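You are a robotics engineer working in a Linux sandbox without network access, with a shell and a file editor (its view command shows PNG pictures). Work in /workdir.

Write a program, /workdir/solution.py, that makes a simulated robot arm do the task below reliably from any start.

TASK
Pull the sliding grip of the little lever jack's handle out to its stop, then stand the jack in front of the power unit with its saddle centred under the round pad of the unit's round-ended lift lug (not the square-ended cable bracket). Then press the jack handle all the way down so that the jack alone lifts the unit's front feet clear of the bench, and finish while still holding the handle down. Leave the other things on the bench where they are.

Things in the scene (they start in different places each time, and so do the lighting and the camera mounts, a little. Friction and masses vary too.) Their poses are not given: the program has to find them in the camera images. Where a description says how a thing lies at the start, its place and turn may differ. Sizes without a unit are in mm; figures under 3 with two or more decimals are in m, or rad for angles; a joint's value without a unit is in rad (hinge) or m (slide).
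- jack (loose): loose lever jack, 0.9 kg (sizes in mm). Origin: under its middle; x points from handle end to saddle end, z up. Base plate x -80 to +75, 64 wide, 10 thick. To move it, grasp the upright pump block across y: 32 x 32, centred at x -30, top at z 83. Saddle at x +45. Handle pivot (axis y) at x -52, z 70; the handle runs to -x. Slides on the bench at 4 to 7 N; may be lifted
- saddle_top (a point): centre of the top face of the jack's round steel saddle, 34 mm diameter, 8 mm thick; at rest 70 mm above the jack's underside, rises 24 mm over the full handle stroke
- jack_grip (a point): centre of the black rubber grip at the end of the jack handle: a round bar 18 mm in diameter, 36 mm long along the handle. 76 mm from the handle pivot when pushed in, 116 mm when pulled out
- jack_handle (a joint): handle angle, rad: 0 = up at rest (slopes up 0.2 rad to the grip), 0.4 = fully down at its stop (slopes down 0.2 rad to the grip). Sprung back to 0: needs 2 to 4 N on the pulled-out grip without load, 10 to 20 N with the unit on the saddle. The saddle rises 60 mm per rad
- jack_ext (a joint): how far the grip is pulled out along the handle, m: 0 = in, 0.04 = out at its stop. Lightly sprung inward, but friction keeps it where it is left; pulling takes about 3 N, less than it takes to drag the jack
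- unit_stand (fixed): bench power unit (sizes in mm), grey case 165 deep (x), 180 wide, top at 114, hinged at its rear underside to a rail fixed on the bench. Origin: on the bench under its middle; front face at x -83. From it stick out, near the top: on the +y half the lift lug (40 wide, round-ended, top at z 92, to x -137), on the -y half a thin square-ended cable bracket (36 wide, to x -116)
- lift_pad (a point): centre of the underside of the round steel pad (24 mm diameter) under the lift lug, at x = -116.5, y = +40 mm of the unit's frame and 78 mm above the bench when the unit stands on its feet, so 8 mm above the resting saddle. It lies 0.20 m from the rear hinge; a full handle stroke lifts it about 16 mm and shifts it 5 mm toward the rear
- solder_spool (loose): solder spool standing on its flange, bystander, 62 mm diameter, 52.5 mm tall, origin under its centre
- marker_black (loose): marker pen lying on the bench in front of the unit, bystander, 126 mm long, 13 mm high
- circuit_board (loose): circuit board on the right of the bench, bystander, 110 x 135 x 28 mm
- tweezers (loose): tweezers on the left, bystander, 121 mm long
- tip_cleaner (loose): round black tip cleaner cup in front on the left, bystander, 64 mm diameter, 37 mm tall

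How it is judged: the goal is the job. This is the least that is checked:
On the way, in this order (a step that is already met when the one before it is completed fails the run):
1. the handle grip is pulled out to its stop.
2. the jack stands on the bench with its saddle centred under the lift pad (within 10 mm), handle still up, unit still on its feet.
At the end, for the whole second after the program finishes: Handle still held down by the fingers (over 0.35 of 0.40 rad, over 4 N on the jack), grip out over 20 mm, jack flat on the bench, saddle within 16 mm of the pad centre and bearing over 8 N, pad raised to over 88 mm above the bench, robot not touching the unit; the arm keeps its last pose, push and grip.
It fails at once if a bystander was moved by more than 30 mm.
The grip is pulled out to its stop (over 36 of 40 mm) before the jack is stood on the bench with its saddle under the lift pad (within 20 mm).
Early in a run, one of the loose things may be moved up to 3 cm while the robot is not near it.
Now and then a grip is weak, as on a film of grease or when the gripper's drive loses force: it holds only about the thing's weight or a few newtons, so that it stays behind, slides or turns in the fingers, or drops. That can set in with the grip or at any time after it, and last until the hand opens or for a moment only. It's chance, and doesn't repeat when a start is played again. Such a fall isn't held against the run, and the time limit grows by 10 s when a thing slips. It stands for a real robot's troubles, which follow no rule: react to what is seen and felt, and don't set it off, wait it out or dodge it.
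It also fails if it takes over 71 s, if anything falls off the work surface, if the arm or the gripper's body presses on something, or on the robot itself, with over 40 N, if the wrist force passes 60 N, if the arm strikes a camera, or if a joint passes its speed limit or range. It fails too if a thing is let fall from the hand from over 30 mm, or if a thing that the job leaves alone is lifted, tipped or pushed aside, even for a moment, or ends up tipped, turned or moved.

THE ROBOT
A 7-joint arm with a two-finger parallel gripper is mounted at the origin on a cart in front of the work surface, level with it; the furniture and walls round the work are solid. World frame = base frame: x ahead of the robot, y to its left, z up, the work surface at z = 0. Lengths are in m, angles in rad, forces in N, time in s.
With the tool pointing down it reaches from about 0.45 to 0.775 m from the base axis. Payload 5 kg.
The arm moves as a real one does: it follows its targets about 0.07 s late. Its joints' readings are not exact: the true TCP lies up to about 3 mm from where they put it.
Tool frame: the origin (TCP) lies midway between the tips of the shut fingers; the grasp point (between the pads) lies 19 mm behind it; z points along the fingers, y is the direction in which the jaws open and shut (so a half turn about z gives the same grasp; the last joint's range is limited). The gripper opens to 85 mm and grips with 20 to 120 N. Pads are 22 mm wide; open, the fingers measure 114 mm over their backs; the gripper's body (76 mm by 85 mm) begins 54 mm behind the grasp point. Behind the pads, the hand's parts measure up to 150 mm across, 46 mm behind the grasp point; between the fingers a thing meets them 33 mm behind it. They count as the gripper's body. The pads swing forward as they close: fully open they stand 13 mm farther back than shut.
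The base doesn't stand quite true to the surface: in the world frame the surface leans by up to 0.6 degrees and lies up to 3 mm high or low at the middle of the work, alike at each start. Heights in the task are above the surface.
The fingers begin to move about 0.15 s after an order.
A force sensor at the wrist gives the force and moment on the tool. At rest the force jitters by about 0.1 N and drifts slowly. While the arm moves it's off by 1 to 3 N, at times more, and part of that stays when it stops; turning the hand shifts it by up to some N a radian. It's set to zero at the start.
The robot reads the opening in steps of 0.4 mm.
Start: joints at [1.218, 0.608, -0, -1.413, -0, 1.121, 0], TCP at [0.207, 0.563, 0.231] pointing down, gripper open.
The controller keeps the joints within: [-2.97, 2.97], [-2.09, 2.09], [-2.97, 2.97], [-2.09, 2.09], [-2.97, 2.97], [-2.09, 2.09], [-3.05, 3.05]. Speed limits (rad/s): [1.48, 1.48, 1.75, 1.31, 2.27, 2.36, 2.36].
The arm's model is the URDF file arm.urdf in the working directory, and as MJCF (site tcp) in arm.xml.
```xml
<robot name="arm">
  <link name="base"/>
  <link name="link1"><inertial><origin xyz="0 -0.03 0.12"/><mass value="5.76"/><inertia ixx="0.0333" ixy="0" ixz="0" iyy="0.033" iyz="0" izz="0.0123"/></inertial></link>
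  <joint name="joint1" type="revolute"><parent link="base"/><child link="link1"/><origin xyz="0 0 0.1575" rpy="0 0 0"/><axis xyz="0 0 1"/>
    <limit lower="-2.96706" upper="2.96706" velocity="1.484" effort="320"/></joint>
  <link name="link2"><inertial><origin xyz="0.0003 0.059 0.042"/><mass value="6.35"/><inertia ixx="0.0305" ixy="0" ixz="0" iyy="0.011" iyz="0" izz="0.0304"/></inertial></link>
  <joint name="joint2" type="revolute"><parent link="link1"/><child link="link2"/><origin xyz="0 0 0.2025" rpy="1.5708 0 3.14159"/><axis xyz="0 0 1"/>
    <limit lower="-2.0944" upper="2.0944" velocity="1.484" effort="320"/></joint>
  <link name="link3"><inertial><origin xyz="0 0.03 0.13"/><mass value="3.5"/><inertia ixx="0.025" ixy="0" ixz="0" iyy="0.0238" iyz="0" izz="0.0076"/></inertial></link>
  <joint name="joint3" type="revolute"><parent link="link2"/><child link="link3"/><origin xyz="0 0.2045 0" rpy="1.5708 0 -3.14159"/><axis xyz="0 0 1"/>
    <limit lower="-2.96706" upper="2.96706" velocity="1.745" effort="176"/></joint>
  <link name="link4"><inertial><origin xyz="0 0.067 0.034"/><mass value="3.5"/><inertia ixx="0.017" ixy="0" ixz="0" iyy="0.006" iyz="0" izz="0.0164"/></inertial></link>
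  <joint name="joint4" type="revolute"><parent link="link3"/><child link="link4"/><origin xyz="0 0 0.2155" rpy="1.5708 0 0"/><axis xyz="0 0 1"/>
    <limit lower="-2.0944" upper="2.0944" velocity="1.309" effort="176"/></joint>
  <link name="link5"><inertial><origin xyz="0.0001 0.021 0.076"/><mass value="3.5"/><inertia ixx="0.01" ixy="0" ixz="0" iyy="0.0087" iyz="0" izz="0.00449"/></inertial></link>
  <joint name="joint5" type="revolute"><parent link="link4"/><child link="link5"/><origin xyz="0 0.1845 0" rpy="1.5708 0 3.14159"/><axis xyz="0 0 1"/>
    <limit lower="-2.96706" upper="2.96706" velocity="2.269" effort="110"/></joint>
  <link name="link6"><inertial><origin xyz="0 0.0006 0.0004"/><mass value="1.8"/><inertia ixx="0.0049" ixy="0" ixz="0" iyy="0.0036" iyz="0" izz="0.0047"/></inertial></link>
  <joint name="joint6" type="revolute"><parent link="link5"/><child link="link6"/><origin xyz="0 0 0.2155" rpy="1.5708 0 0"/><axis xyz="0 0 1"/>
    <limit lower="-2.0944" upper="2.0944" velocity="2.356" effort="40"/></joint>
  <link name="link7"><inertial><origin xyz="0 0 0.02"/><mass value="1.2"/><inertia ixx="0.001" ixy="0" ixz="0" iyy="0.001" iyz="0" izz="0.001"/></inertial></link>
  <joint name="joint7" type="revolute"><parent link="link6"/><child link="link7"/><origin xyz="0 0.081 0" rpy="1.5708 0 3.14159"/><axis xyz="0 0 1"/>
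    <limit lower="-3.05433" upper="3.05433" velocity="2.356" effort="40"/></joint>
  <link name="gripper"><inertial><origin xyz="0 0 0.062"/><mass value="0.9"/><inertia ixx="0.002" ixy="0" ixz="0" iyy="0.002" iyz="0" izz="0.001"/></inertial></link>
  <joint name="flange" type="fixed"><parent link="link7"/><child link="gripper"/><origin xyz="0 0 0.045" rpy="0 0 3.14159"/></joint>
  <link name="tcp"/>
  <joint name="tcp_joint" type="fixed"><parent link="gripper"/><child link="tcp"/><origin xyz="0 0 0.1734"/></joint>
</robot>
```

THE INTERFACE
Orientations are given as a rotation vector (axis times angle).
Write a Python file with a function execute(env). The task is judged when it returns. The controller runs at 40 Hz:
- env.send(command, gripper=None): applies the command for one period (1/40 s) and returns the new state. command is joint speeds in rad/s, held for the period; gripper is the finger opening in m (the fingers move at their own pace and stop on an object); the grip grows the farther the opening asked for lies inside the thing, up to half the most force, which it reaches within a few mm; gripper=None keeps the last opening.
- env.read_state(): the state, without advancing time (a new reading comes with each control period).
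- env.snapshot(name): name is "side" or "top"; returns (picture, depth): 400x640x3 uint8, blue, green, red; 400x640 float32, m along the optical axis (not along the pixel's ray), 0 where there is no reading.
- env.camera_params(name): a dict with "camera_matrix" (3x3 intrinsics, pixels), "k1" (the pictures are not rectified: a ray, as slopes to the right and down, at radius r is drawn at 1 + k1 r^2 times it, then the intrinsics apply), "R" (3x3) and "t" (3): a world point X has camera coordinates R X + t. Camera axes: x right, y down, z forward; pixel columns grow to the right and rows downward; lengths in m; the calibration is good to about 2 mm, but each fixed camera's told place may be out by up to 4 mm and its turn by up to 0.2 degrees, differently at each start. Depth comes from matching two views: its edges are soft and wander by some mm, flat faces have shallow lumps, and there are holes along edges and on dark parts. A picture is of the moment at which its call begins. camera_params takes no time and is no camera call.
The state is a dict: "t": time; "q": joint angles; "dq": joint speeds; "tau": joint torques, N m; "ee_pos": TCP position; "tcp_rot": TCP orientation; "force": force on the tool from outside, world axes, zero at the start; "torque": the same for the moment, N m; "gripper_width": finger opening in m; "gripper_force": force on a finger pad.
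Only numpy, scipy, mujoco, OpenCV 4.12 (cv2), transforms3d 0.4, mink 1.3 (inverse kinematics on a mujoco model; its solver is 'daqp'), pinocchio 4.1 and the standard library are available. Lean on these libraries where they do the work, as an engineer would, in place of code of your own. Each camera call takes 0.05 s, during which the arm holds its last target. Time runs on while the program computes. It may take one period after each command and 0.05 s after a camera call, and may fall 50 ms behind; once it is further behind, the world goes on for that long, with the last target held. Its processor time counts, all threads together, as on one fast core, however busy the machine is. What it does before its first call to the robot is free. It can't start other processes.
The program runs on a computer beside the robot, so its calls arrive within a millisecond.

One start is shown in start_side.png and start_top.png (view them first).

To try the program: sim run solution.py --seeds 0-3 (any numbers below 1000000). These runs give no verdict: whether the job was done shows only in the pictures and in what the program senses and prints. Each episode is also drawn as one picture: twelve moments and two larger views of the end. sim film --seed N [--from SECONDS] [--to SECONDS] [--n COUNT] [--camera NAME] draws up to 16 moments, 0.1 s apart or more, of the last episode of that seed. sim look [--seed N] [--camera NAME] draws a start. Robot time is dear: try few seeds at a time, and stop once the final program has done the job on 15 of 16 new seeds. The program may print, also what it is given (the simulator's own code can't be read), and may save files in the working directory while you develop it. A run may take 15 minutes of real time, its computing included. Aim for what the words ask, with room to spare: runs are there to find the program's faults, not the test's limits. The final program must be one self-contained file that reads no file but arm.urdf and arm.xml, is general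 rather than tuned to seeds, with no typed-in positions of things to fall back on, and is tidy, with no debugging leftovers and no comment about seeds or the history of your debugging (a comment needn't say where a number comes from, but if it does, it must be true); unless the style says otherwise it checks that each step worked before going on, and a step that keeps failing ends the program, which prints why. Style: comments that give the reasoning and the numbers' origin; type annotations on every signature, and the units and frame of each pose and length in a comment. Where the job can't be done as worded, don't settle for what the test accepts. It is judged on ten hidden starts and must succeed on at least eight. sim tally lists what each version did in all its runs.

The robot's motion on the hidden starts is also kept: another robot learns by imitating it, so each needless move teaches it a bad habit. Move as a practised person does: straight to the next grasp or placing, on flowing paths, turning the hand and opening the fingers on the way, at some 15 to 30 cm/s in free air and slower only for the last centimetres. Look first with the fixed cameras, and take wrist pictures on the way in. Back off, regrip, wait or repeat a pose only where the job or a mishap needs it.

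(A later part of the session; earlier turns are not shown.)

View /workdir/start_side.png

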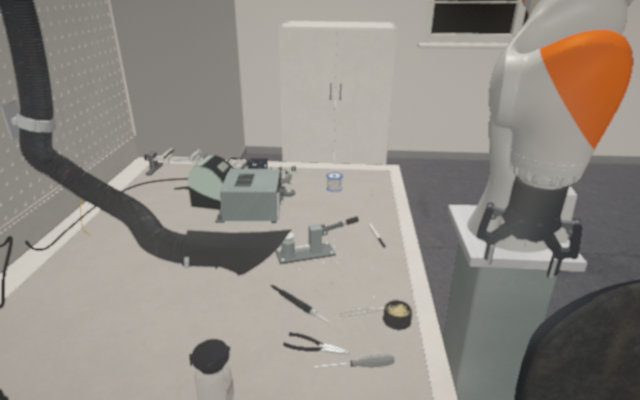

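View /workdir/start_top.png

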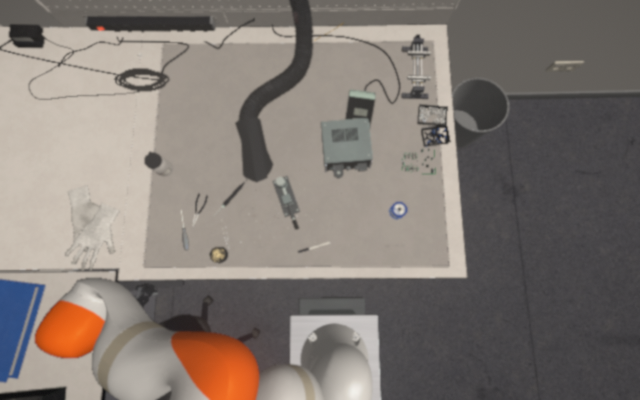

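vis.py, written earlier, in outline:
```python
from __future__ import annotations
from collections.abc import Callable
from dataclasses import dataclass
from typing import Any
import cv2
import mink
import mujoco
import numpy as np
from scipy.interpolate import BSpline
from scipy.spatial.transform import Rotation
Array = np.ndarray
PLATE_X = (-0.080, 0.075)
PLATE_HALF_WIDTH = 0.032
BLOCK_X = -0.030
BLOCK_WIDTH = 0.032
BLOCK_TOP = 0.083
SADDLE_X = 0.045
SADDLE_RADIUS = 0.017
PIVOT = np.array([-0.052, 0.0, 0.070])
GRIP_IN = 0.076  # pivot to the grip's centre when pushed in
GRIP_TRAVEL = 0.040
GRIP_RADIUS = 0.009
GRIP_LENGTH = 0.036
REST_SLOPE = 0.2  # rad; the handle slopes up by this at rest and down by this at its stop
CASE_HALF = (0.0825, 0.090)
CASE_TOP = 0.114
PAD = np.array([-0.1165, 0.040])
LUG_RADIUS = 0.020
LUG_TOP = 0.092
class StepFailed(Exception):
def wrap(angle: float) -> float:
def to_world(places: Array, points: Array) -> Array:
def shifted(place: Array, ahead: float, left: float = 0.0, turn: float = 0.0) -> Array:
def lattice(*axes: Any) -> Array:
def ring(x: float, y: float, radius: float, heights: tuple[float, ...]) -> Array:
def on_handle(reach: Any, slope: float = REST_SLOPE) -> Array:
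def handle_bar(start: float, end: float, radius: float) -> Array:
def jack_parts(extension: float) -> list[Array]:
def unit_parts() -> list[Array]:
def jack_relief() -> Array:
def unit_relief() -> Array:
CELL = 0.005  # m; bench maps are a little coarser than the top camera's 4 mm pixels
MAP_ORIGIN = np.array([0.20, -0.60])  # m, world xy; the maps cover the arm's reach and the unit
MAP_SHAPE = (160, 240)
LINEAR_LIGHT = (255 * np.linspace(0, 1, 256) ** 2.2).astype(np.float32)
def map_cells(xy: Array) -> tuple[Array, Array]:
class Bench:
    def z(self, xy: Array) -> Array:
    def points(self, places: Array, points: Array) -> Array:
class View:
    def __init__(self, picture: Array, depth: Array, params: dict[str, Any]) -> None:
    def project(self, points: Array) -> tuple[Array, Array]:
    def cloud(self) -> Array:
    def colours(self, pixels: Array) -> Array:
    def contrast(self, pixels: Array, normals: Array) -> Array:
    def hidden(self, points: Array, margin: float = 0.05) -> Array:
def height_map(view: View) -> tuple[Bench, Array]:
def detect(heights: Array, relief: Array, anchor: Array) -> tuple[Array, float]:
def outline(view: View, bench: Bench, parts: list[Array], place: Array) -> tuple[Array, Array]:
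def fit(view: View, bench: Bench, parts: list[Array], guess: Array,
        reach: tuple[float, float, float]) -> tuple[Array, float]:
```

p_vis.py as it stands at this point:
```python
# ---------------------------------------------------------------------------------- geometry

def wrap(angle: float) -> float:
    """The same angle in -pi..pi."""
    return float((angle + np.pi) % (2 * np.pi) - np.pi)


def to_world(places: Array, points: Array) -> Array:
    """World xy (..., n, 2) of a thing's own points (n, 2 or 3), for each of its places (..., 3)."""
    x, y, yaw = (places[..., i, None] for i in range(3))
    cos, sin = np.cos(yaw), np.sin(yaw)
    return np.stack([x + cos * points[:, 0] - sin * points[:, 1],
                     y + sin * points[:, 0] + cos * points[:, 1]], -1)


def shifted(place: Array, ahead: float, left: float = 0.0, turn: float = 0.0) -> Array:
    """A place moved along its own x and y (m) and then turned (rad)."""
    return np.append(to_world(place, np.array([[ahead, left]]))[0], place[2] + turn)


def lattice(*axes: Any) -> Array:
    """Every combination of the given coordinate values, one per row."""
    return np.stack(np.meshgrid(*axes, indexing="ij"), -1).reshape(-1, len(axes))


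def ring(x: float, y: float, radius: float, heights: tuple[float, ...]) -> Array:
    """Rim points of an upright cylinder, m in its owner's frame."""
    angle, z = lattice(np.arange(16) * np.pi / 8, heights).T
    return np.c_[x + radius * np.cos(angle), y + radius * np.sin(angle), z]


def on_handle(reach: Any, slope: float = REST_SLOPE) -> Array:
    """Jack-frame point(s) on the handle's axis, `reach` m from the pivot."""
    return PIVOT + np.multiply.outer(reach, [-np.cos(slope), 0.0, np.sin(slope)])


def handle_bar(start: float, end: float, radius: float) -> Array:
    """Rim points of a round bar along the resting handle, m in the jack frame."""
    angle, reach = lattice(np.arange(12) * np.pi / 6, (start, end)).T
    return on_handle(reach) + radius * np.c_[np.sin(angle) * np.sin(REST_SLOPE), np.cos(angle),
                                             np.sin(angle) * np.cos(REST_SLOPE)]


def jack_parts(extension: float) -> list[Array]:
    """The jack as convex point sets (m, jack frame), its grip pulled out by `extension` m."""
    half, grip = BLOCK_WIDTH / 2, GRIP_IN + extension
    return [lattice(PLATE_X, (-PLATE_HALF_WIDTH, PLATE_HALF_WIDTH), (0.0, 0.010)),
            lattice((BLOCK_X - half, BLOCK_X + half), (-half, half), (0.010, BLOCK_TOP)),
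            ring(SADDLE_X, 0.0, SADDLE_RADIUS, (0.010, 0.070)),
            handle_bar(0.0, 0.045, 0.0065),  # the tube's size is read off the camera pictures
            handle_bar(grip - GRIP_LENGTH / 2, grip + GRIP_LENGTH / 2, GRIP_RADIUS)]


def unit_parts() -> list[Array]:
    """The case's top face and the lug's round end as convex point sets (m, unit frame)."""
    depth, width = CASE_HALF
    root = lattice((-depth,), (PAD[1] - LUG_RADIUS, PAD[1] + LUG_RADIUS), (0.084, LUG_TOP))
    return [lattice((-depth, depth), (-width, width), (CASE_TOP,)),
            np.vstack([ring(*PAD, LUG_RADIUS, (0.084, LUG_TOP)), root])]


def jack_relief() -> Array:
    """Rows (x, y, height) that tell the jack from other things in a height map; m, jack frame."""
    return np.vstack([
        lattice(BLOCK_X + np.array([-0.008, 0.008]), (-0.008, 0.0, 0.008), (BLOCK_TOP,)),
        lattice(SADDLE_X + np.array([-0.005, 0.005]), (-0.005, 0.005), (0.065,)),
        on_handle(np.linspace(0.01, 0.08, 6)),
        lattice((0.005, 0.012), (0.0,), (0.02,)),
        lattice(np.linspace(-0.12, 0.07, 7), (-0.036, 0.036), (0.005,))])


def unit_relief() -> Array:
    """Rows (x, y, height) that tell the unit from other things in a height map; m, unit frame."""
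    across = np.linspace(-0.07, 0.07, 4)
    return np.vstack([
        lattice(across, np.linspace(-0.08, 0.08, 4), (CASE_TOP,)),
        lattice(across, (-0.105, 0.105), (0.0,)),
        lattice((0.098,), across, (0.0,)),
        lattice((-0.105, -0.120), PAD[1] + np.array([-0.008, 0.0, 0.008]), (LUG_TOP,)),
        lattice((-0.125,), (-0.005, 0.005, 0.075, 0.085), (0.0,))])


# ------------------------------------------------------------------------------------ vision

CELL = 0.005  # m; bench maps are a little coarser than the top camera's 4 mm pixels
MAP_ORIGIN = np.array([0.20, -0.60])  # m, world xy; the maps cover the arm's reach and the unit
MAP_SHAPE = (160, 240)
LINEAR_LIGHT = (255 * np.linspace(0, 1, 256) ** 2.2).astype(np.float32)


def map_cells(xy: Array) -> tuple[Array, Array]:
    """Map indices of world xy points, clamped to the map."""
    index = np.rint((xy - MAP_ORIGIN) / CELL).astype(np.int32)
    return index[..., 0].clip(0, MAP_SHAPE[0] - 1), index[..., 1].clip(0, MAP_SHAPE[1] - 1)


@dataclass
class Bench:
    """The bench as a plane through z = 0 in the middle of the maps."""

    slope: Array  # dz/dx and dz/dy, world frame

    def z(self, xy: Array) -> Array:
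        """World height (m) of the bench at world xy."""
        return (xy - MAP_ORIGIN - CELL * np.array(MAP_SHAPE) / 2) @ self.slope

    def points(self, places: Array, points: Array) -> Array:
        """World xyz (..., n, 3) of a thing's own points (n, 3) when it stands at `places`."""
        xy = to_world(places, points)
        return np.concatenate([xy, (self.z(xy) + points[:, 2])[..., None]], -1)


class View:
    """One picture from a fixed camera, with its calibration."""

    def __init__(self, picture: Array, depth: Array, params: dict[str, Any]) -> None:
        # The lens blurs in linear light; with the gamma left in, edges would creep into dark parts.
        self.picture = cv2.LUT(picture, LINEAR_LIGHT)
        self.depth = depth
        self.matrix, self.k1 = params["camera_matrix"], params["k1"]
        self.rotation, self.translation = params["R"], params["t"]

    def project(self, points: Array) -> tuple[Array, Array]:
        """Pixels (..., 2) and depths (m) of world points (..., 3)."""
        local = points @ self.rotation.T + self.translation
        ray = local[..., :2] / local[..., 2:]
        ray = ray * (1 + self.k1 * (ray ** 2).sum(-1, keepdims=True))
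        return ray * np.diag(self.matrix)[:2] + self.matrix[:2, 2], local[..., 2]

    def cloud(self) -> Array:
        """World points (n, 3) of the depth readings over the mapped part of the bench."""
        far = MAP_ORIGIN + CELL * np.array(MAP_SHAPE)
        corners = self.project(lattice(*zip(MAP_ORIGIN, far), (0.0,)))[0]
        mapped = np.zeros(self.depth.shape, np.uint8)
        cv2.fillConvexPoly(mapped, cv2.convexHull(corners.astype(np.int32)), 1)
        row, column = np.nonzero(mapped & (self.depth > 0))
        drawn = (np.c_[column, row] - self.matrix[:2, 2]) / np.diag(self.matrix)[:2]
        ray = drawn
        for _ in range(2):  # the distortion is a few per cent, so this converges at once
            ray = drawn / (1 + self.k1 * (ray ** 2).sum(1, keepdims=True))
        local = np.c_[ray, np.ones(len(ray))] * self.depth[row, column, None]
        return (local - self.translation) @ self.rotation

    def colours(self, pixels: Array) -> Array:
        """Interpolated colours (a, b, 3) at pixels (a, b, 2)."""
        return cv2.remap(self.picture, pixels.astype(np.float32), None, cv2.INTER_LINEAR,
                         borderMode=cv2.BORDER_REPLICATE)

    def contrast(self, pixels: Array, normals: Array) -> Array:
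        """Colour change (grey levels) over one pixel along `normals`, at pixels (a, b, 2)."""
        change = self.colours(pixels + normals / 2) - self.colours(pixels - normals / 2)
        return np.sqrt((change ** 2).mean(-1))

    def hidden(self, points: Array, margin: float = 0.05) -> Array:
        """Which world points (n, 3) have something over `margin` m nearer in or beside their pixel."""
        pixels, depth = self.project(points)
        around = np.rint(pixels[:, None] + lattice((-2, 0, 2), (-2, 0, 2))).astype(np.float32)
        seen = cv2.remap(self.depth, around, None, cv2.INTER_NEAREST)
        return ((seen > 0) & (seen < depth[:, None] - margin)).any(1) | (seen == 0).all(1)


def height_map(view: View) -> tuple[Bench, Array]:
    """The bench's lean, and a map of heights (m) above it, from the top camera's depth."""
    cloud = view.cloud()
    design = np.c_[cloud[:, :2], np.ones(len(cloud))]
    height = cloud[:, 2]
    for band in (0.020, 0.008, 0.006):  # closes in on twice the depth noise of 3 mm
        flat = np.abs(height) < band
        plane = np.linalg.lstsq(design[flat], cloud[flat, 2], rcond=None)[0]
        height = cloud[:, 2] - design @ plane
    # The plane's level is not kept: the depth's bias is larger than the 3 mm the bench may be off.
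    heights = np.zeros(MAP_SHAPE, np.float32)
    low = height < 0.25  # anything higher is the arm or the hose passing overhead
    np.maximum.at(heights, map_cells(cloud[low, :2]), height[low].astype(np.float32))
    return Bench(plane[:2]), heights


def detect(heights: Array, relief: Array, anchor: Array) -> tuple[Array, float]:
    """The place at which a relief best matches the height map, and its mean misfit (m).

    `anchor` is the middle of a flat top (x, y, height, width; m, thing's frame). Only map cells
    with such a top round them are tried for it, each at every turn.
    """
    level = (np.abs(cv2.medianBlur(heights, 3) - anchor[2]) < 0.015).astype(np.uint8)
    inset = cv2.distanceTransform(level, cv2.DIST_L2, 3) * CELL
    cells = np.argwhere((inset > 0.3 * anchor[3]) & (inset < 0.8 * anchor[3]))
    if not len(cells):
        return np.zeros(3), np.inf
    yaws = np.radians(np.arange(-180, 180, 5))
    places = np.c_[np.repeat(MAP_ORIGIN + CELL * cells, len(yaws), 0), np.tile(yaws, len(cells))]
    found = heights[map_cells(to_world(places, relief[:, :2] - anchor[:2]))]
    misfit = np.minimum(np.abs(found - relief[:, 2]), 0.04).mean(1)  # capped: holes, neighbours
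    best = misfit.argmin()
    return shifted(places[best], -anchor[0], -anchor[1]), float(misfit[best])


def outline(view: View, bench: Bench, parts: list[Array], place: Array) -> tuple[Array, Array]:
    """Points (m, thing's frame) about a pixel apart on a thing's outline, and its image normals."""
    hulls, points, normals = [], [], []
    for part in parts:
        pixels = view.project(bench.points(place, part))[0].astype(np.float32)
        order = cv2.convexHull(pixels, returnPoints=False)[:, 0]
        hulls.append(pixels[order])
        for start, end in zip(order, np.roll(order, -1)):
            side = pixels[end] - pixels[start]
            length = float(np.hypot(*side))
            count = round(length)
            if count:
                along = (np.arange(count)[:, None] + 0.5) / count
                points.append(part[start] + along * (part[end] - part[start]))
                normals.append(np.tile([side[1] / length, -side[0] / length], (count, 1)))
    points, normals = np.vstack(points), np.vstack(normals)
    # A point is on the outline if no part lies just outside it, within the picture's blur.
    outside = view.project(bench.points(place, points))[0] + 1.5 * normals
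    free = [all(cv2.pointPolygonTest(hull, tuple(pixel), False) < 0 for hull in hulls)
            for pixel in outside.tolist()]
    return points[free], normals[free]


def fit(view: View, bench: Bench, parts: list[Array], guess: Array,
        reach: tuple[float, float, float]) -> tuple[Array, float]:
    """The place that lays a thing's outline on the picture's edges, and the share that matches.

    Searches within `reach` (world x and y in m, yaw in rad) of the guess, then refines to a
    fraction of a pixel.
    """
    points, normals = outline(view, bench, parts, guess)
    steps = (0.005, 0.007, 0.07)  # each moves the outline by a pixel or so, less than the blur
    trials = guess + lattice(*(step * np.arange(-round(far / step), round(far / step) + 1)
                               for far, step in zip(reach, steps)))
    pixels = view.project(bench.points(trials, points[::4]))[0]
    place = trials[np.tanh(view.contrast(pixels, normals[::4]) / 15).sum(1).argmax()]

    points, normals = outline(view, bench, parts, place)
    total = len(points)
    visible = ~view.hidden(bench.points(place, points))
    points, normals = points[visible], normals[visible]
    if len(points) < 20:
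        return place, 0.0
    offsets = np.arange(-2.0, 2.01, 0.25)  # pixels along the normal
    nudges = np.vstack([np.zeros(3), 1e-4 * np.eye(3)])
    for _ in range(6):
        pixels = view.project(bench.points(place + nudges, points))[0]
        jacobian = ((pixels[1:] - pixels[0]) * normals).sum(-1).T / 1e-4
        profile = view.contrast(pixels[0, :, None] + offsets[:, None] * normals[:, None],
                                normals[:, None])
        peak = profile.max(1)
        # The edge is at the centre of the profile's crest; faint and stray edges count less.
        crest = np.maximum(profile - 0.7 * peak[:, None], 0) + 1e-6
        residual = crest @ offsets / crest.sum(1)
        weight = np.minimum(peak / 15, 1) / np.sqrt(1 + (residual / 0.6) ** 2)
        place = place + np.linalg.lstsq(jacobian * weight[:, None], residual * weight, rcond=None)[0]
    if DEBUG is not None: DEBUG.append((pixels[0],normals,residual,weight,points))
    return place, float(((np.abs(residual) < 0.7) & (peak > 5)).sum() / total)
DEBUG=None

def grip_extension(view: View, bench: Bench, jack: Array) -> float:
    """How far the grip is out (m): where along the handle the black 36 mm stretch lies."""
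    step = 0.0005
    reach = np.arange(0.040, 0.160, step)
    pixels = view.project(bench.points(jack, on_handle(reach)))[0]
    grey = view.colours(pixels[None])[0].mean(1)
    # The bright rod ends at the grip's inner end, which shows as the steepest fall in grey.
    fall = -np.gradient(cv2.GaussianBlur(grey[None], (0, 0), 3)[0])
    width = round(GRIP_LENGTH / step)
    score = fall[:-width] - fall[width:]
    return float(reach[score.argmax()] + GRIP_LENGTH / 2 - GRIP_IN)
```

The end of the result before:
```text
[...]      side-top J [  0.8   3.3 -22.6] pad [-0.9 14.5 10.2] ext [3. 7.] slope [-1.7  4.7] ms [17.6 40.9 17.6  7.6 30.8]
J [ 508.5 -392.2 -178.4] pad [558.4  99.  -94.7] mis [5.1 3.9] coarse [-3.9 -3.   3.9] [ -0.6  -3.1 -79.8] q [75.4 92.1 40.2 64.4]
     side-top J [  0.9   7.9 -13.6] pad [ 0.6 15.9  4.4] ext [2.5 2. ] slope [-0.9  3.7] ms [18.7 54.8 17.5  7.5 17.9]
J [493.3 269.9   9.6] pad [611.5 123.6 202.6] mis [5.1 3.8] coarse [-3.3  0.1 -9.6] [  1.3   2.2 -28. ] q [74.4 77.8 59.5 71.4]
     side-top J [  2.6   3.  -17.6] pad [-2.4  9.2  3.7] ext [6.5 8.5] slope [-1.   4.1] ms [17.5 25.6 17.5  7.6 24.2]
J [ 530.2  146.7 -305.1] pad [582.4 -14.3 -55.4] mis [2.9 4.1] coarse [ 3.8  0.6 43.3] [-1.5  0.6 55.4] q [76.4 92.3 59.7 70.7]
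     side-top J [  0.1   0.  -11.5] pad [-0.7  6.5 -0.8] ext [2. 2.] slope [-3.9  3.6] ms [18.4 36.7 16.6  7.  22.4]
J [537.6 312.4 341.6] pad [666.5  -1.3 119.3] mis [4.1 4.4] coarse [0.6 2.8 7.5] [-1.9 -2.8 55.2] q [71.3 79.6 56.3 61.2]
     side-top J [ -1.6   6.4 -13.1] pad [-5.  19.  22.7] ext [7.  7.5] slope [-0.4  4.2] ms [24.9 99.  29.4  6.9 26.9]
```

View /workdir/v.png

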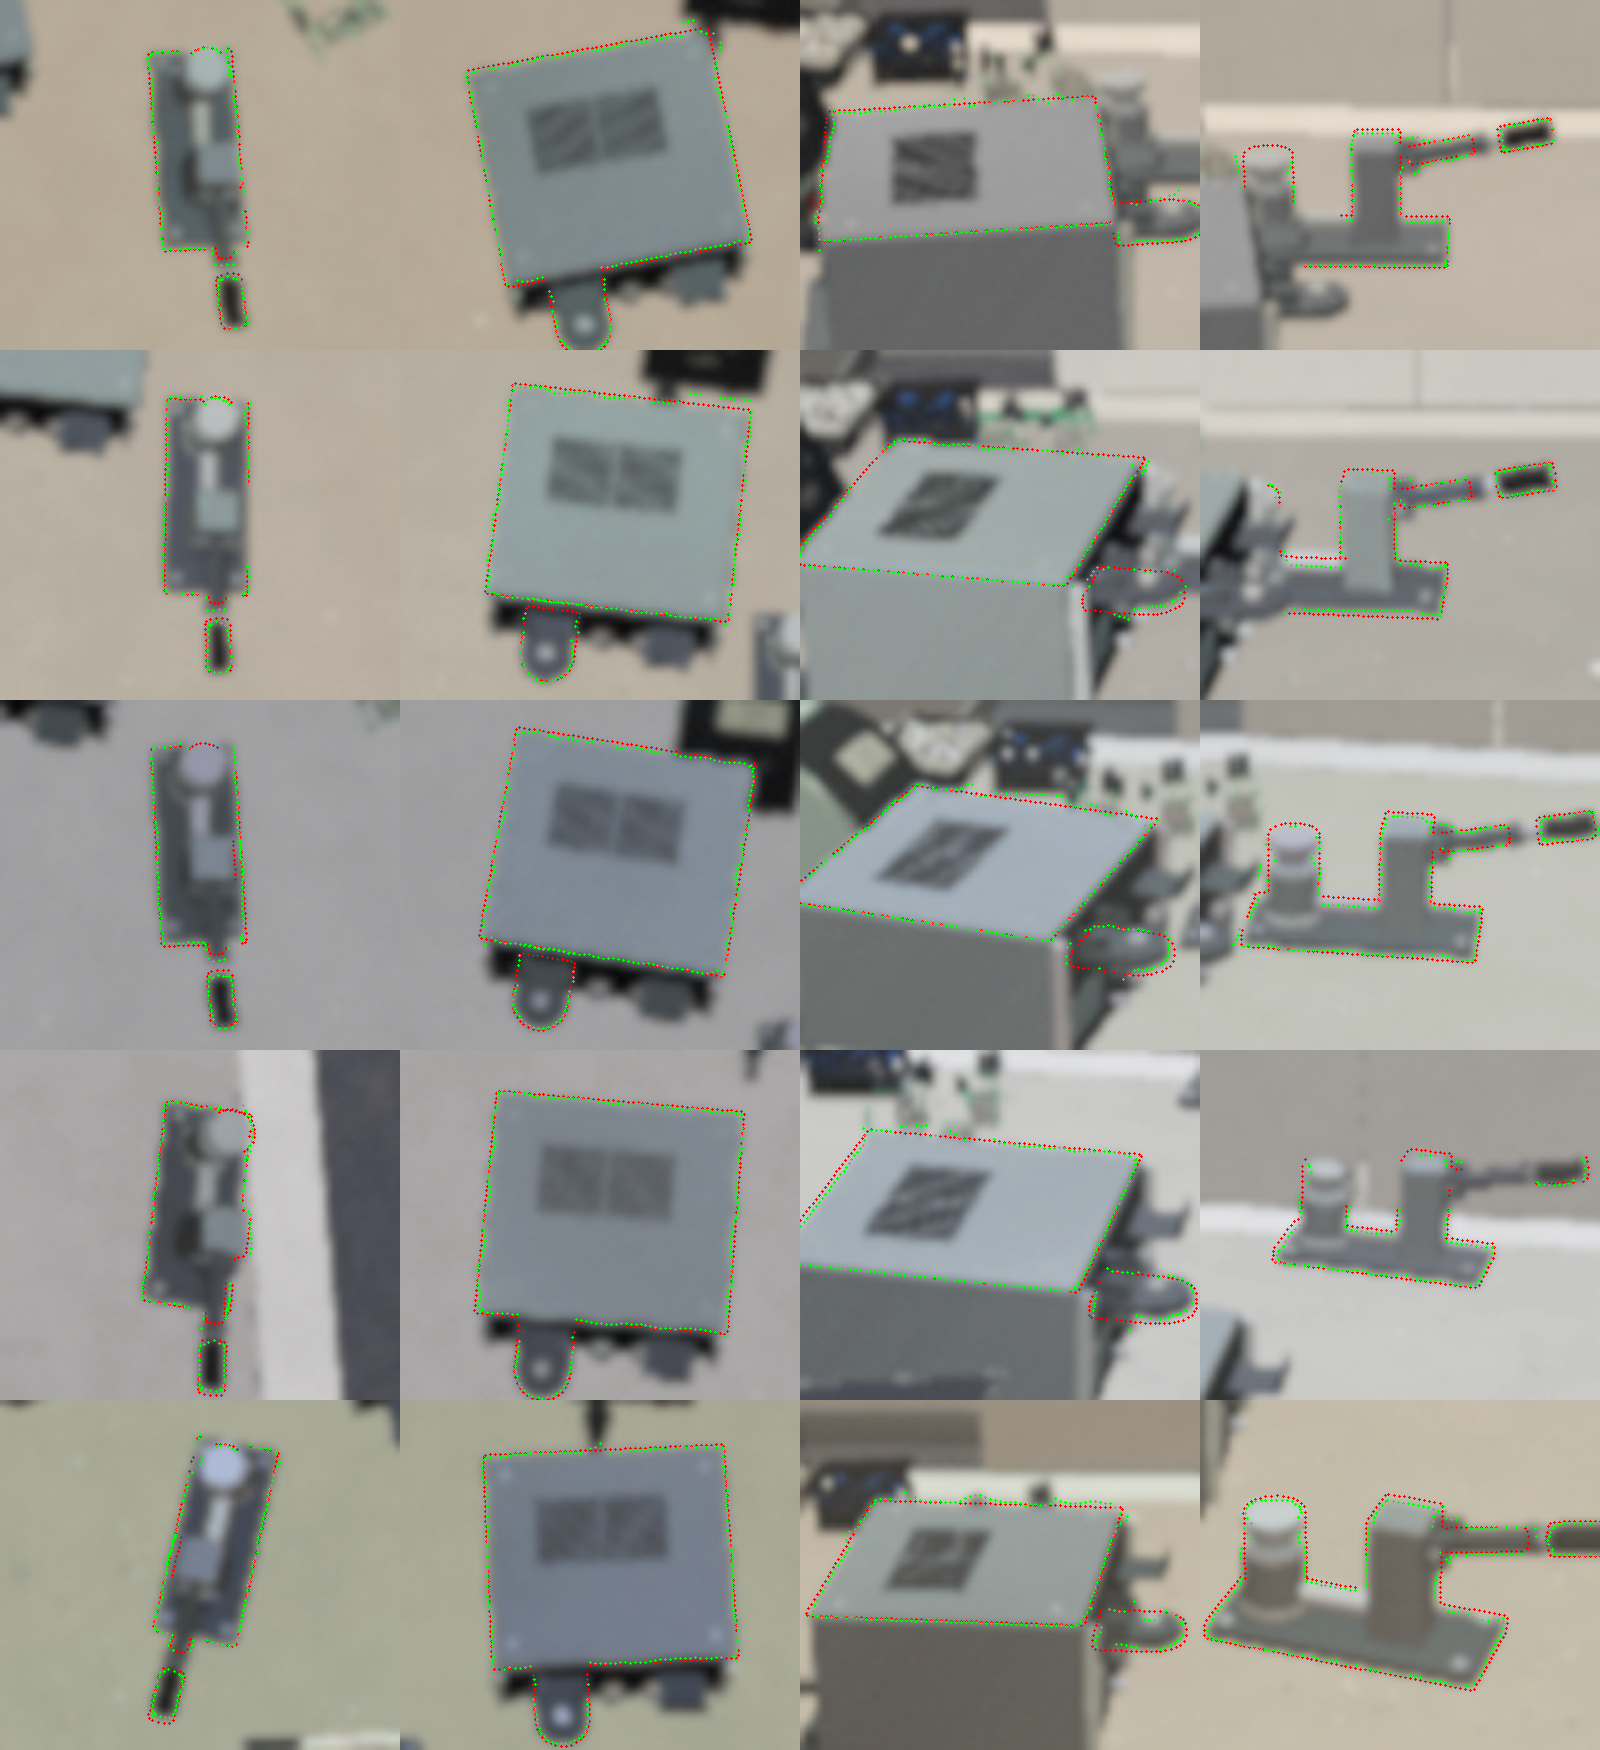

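```bash
cd /workdir; cat > t2.py <<'E'
import vis,pickle,glob,time,cv2,numpy as np,collections
from vis import *
np.set_printoptions(precision=2,suppress=True,linewidth=200)
R=collections.defaultdict(list)
def lab(p,n,kind):
    x,y,z=p*1e3
    d=("R" if n[0]>0 else "L") if abs(n[0])>abs(n[1]) else ("D" if n[1]>0 else "U")
    if kind=="u": return ("case" if z>100 else "lug",d)
    return ("plate" if z<10.1 and (abs(y)>31.9 or x<-79 or x>74) else "ram" if x>20 else "block" if x>-46.1 else "tube" if x>-100 else "grip",d)
for f in sorted(glob.glob("data/p_*.pkl")):
  o=pickle.load(open(f,"rb"))
  for k in range(2):
    vis.DEBUG=[]
    T=View(*o["top"][k],o["top_p"]);S=View(*o["side"][k],o["side_p"])
    b,H=height_map(T)
    j,mj=detect(H,jack_relief(),np.array([BLOCK_X,0,BLOCK_TOP,BLOCK_WIDTH]))
    u,mu=detect(H,unit_relief(),np.array([0,0,CASE_TOP,.165]))
    J,qj=fit(T,b,jack_parts(0.004),j,(.01,.01,.14));e=grip_extension(T,b,J);vis.DEBUG=[]
    J,qj=fit(T,b,jack_parts(e),J,(0,0,0));U,qu=fit(T,b,unit_parts(),u,(.01,.01,.14))
    Us,qus=fit(S,b,unit_parts(),U,(.015,.035,0));Js,qjs=fit(S,b,jack_parts(e),J+(Us-U)*[1,1,0],(.01,.02,.07))
    for nm,kind,(px,n,r,w,P) in zip(("Tj","Tu","Su","Sj"),"juuj",vis.DEBUG):
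        for a in zip(n,r,w,P): R[(nm,)+lab(a[3],a[0],kind)].append((a[1],a[2]))
for k in sorted(R):
    a=np.array(R[k]);print(k,len(a)//20,np.array([np.median(a[:,0]),a[:,0].std(),a[:,1].mean()]))
o=pickle.load(open(sorted(glob.glob("data/p_*.pkl"))[7],"rb"))
im=np.mean([a[0] for a in o["side"]],0).mean(2)
print(im[238:284,[313,320,330,338,344,350,356,375,392]].astype(int))
E
python3 t2.py
```

```text
('Sj', 'block', 'L') 17 [-0.15  0.39  0.82]
('Sj', 'block', 'R') 15 [-0.32  0.91  0.61]
('Sj', 'block', 'U') 11 [-1.21  0.85  0.37]
('Sj', 'grip', 'D') 11 [-0.36  0.26  0.83]
('Sj', 'grip', 'L') 5 [-0.9   0.47  0.6 ]
('Sj', 'grip', 'R') 5 [-0.64  0.62  0.69]
('Sj', 'grip', 'U') 11 [-0.35  0.57  0.79]
('Sj', 'plate', 'D') 48 [-0.41  0.34  0.8 ]
('Sj', 'plate', 'L') 9 [-0.3   0.46  0.77]
('Sj', 'plate', 'R') 12 [-0.52  0.45  0.68]
('Sj', 'plate', 'U') 22 [-1.25  0.45  0.44]
('Sj', 'ram', 'L') 12 [-0.04  0.81  0.64]
('Sj', 'ram', 'R') 12 [-0.31  0.7   0.66]
('Sj', 'ram', 'U') 9 [-0.84  0.86  0.38]
('Sj', 'tube', 'D') 13 [0.41 0.49 0.77]
('Sj', 'tube', 'L') 0 [-0.17  0.96  0.32]
('Sj', 'tube', 'R') 3 [1.92 0.51 0.29]
('Sj', 'tube', 'U') 14 [-0.1   0.8   0.79]
('Su', 'case', 'D') 58 [0.05 0.21 0.94]
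('Su', 'case', 'L') 24 [-0.42  0.54  0.72]
('Su', 'case', 'R') 28 [-0.13  0.49  0.86]
('Su', 'case', 'U') 59 [-0.07  0.73  0.67]
('Su', 'lug', 'D') 19 [-0.78  1.01  0.45]
('Su', 'lug', 'L') 8 [0.17 1.01 0.53]
('Su', 'lug', 'R') 5 [-0.88  0.49  0.59]
('Su', 'lug', 'U') 16 [0.03 0.94 0.61]
('Tj', 'block', 'D') 0 [1.11 1.   0.41]
('Tj', 'block', 'L') 3 [0.73 0.48 0.59]
('Tj', 'block', 'R') 4 [-0.    0.72  0.63]
('Tj', 'block', 'U') 0 [-0.07  0.43  0.37]
('Tj', 'grip', 'D') 4 [-0.49  0.35  0.79]
('Tj', 'grip', 'L') 9 [-0.14  0.18  0.94]
('Tj', 'grip', 'R') 10 [-0.12  0.19  0.95]
('Tj', 'grip', 'U') 4 [-0.66  0.28  0.65]
('Tj', 'plate', 'D') 9 [-0.22  0.21  0.91]
('Tj', 'plate', 'L') 36 [-0.17  0.32  0.91]
('Tj', 'plate', 'R') 29 [-0.14  0.29  0.91]
('Tj', 'plate', 'U') 10 [0.01 0.53 0.81]
('Tj', 'ram', 'D') 0 [0.43 1.   0.55]
('Tj', 'ram', 'L') 1 [-0.31  0.98  0.62]
('Tj', 'ram', 'R') 2 [-0.34  0.32  0.77]
('Tj', 'ram', 'U') 6 [-0.18  0.56  0.55]
('Tj', 'tube', 'D') 4 [1.48 0.58 0.31]
('Tj', 'tube', 'L') 2 [0.36 0.15 0.85]
('Tj', 'tube', 'R') 3 [0.43 0.26 0.76]
('Tu', 'case', 'D') 45 [-0.1   0.38  0.87]
('Tu', 'case', 'L') 43 [-0.08  0.41  0.66]
('Tu', 'case', 'R') 43 [-0.15  0.53  0.69]
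('Tu', 'case', 'U') 48 [-0.5   0.59  0.57]
('Tu', 'lug', 'D') 8 [-0.33  0.25  0.88]
('Tu', 'lug', 'L') 13 [-0.12  0.52  0.65]
('Tu', 'lug', 'R') 13 [-0.08  0.53  0.67]
('Tu', 'lug', 'U') 6 [1.54 0.1  0.36]
[[171 171 171 170 170 171 170 170 157]
 [170 171 171 169 170 171 170 170 137]
 [171 171 171 170 170 170 171 169 111]
 [171 170 171 170 168 166 167 170  84]
 [171 171 171 170 162 158 157 170  59]
 [171 173 171 170 157 152 144 163  46]
 [171 179 171 170 154 150 136 139  41]
 [172 184 171 170 155 150 133 108  36]
 [175 185 171 171 155 150 134  90  31]
 [179 185 171 171 152 148 134  81  48]
 [178 186 171 172 144 137 127  72  99]
 [171 186 171 172 133 113 108  94 146]
 [157 185 171 172 129  91  86 136 167]
 [151 176 171 172 128  84  76 161 171]
 [155 150 171 172 128  84  76 169 171]
 [156 121 171 171 129  85  75 170 170]
 [156 110 171 171 128  84  75 170 170]
 [155 118 171 171 128  85  87 169 169]
 [152 134 171 171 128  85 105 169 169]
 [142 143 172 170 128  85 117 169 170]
 [133 139 171 171 128  85 123 169 170]
 [127 121 168 170 128  86 125 170 170]
 [123 100 167 172 129  85 126 170 170]
 [114  87 171 175 126  85 125 171 170]
 [102  85 180 182 120  85 120 172 170]
 [ 91  85 185 186 115  85 105 172 170]
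 [ 87  85 178 181 113  86  90 171 170]
 [ 90  85 157 164 106  86  84 171 170]
 [ 98  85 127 136  97  85  84 171 170]
 [110  85 101 108  89  86  84 172 170]
 [121  88  90  93  86  86  83 171 170]
 [120 103  88  88  85  86  83 170 170]
 [108 121  89  88  85  85  84 170 170]
 [100 123  90  89  84  86  85 169 171]
 [103 108  90  89  84  86  86 169 171]
 [103  93  89  88  86  87  88 169 171]
 [ 95  89  88  88  87  87  88 168 171]
 [ 84  84  87  88  88  88  88 168 171]
 [ 75  78  80  82  83  84  86 169 171]
 [100 101  75  74  77  78  80 170 172]
 [144 143 104 100 100  89  76 170 171]
 [165 164 144 144 143 127 104 170 172]
 [170 169 164 166 165 156 145 170 171]
 [170 169 169 171 171 168 165 170 170]
 [169 170 169 171 171 171 170 171 170]
 [169 170 170 171 171 171 170 171 170]]
```

```bash
cd /workdir; python3 - <<'E'
s=open("p_vis.py").read()
s=s.replace("""            handle_bar(0.0, 0.045, 0.0065),  # the tube's size is read off the camera pictures
""","""            lattice((BLOCK_X, SADDLE_X), (-0.005, 0.005), (0.010, 0.026)),  # oil pipe
            lattice((-0.060, BLOCK_X), (-0.012, 0.012), (0.062, 0.078)),  # pivot cheeks
            handle_bar(0.0, 0.056, 0.0075),  # handle tube
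            handle_bar(0.056, grip, 0.005),  # sliding rod
""")
s=s.replace("(0.084, LUG_TOP)","(0.086, LUG_TOP)")
s=s.replace('''    def contrast(self, pixels: Array, normals: Array) -> Array:
        """Colour change (grey levels) over one pixel along `normals`, at pixels (a, b, 2)."""
        change = self.colours(pixels + normals / 2) - self.colours(pixels - normals / 2)
        return np.sqrt((change ** 2).mean(-1))
''','''    def contrast(self, pixels: Array, normals: Array, dark: bool) -> Array:
        """Colour change (0..255) over one pixel along outward `normals`, at pixels (a, b, 2).

        For a thing that is `dark` against the bench, only brightening outward counts.
        """
        change = self.colours(pixels + normals / 2) - self.colours(pixels - normals / 2)
        return np.maximum(change.mean(-1), 0) if dark else np.sqrt((change ** 2).mean(-1))
''')
s=s.replace("reach: tuple[float, float, float]) ->","reach: tuple[float, float, float], dark: bool) ->")
s=s.replace("normals[::4])","normals[::4], dark)").replace("normals[:, None])\n        peak","normals[:, None], dark)\n        peak")
open("p_vis.py","w").write(s)
for t in ("t1.py","t2.py"):
    s=open(t).read()
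    import re
    s=re.sub(r"(fit\(\w,b,jack_parts.*?\([.\d,]+\))\)",r"\1,True)",s)
    s=re.sub(r"(fit\(\w,b,unit_parts.*?\([.\d,]+\))\)",r"\1,False)",s)
    s=s.replace("print(im[","0 and print(im[")
    open(t,"w").write(s)
E
grep -n "fit(" t1.py t2.py | cut -c1-250;cat p_head.py p_vis.py > vis.py; export OMP_NUM_THREADS=1 OPENBLAS_NUM_THREADS=1; python3 t1.py; python3 t2.py | grep -v Tj
```

```text
t1.py:20:    J,qj=fit(T,b,jack_parts(0.004),j,(.01,.01,.14),True);e=grip_extension(T,b,J);U,qu=fit(T,b,unit_parts(),u,(.01,.01,.14),False);t3=time.time()
t1.py:21:    Us,qus=fit(S,b,unit_parts(),U,(.015,.035,0),False);t4=time.time()
t1.py:22:    Js,qjs=fit(S,b,jack_parts(e),J+(Us-U)*[1,1,0],(.035,.042,.14),True);t5=time.time()
t2.py:18:    J,qj=fit(T,b,jack_parts(0.004),j,(.01,.01,.14),True);e=grip_extension(T,b,J);vis.DEBUG=[]
t2.py:19:    J,qj=fit(T,b,jack_parts(e),J,(0,0,0),True);U,qu=fit(T,b,unit_parts(),u,(.01,.01,.14),False)
t2.py:20:    Us,qus=fit(S,b,unit_parts(),U,(.015,.035,0),False);Js,qjs=fit(S,b,jack_parts(e),J+(Us-U)*[1,1,0],(.01,.02,.07),True)
J [ 605.8 -217.1   30.7] pad [595.4  37.1 168.4] mis [4.4 3.2] coarse [ 4.1 -0.2 56.6] [ 3.1 -2.2  6.1] q [69.8 89.5 56.3 83.1]
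     side-top J [  3.2  -7.5 -31.6] pad [3.8 2.3 4.2] ext [6.5 7.5] slope [-2.9  7.2] ms [ 26.8 109.   24.4   7.4  24.2]
J [ 537.5 -322.1  141.4] pad [ 669.8   32.5 -231.3] mis [4.4 5. ] coarse [-3.   2.4 33.1] [ -4.   -1.9 -30.5] q [61.1 68.6 54.4 74.9]
     side-top J [ -3.6  19.5 -55.1] pad [-8.9 27.1 17.8] ext [3. 0.] slope [-3.   5.3] ms [22.  44.2 21.4  7.6 24.4]
J [ 596.  -158.2  -64.8] pad [ 625.3   33.1 -149.7] mis [5.6 3.6] coarse [-1.   3.2 64.8] [ -4.5  -1.2 -24.9] q [84.5 81.1 38.9 65.6]
     side-top J [ 3.4 26.4 24.4] pad [-1.4 28.8 -1.3] ext [7. 5.] slope [-1.8  6.3] ms [18.7 45.3 20.8  7.5 25.2]
J [ 530.1 -189.5  306.4] pad [617.8  97.2 -84.7] mis [3.5 3.7] coarse [ -1.2  -2.8 -44.6] [-10.5  -2.5  -2.5] q [69.9 65.7 61.8 83.5]
     side-top J [ -0.   -3.9 -29.3] pad [-1.1  4.5  4.1] ext [ 9.  10.5] slope [-4.3  2.4] ms [18.6 24.9 20.9  7.9 25. ]
J [ 602.  -139.6    5.7] pad [ 675.5   59.5 -191.6] mis [5.6 5.5] coarse [-2.  -0.4 -5.7] [ 2.7  2.  17.1] q [73.6 79.6 63.2 74.9]
     side-top J [  7.7   0.3 -19.5] pad [4.1 9.8 7.2] ext [8.5 9. ] slope [-3.6  5.4] ms [19.3 24.3 21.4  8.3 26.4]
J [ 581.9  126.  -544.5] pad [ 666.6   79.1 -103.1] mis [4.6 5.1] coarse [-10.9   4.   20.9] [-8.4 -2.3 15.8] q [78.2 82.1 53.3 84.8]
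     side-top J [  0.7   2.9 -31.9] pad [-0.9 14.4 10.5] ext [4.  8.5] slope [-1.7  4.7] ms [20.2 25.2 22.2  7.9 27.3]
J [ 508.7 -392.3 -177.8] pad [558.4  98.9 -94.1] mis [5.1 3.9] coarse [-4.1 -2.9  3.3] [ -0.6  -3.1 -80.4] q [73.8 93.  37.5 69.2]
     side-top J [ 0.8  8.7 -7.6] pad [ 0.7 15.9  3.7] ext [2.5 2. ] slope [-0.9  3.7] ms [20.  55.9 22.7  8.4 22.5]
J [495.4 270.5  15.6] pad [611.4 123.4 204.8] mis [5.1 3.8] coarse [ -5.4  -0.5 -15.6] [  1.4   2.1 -30.2] q [70.8 78.9 62.3 77.4]
     side-top J [  0.6   2.3 -29.5] pad [-2.3  9.9 -1. ] ext [9.  8.5] slope [-1.   4.1] ms [18.7 30.5 21.9  8.  32.1]
J [ 530.8  146.6 -303.5] pad [582.3 -14.3 -55.4] mis [2.9 4.1] coarse [ 3.2  0.7 41.7] [-1.5  0.6 55.4] q [70.1 93.7 56.3 71.7]
     side-top J [ -0.   -0.5 -24.4] pad [-0.4  7.3 -5.8] ext [2.5 3. ] slope [-3.9  3.6] ms [19.4 41.9 22.2  7.4 28.7]
J [538.  312.8 344.1] pad [666.4  -1.4 119.8] mis [4.1 4.4] coarse [0.2 2.5 4.9] [-1.9 -2.8 54.8] q [69.4 79.9 55.6 69.2]
     side-top J [ -1.9   5.9 -19.7] pad [-5.1 19.1 22. ] ext [8.  7.5] slope [-0.4  4.2] ms [19.3 69.6 25.   8.5 31.7]
('Sj', 'block', 'L') 16 [-0.2   0.49  0.77]
('Sj', 'block', 'R') 10 [-0.17  0.89  0.66]
('Sj', 'block', 'U') 20 [-1.52  1.13  0.31]
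('Sj', 'grip', 'D') 19 [-0.26  0.58  0.77]
('Sj', 'grip', 'L') 2 [-0.6   0.56  0.68]
('Sj', 'grip', 'R') 6 [-0.54  0.44  0.73]
('Sj', 'grip', 'U') 18 [-0.21  0.75  0.74]
('Sj', 'plate', 'D') 48 [-0.43  0.4   0.79]
('Sj', 'plate', 'L') 9 [-0.48  0.41  0.72]
('Sj', 'plate', 'R') 12 [-0.51  0.45  0.72]
('Sj', 'plate', 'U') 22 [-1.22  0.77  0.41]
('Sj', 'ram', 'L') 11 [0.11 0.83 0.57]
('Sj', 'ram', 'R') 11 [0.12 0.87 0.59]
('Sj', 'ram', 'U') 11 [0.   1.56 0.09]
('Sj', 'tube', 'D') 16 [0.05 0.54 0.84]
('Sj', 'tube', 'R') 3 [0.03 0.51 0.87]
('Sj', 'tube', 'U') 18 [-0.24  0.64  0.78]
('Su', 'case', 'D') 58 [0.04 0.2  0.94]
('Su', 'case', 'L') 24 [-0.43  0.53  0.72]
('Su', 'case', 'R') 28 [-0.13  0.49  0.86]
('Su', 'case', 'U') 59 [-0.07  0.74  0.67]
('Su', 'lug', 'D') 19 [-0.3   0.89  0.59]
('Su', 'lug', 'L') 7 [0.29 1.04 0.51]
('Su', 'lug', 'R') 5 [-0.79  0.41  0.64]
('Su', 'lug', 'U') 16 [0.01 0.9  0.63]
('Tu', 'case', 'D') 45 [-0.11  0.38  0.87]
('Tu', 'case', 'L') 43 [-0.09  0.4   0.66]
('Tu', 'case', 'R') 43 [-0.15  0.53  0.69]
('Tu', 'case', 'U') 48 [-0.49  0.58  0.57]
('Tu', 'lug', 'D') 8 [-0.22  0.24  0.91]
('Tu', 'lug', 'L') 12 [-0.09  0.52  0.65]
('Tu', 'lug', 'R') 12 [-0.06  0.55  0.69]
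('Tu', 'lug', 'U') 6 [1.55 0.1  0.36]
```

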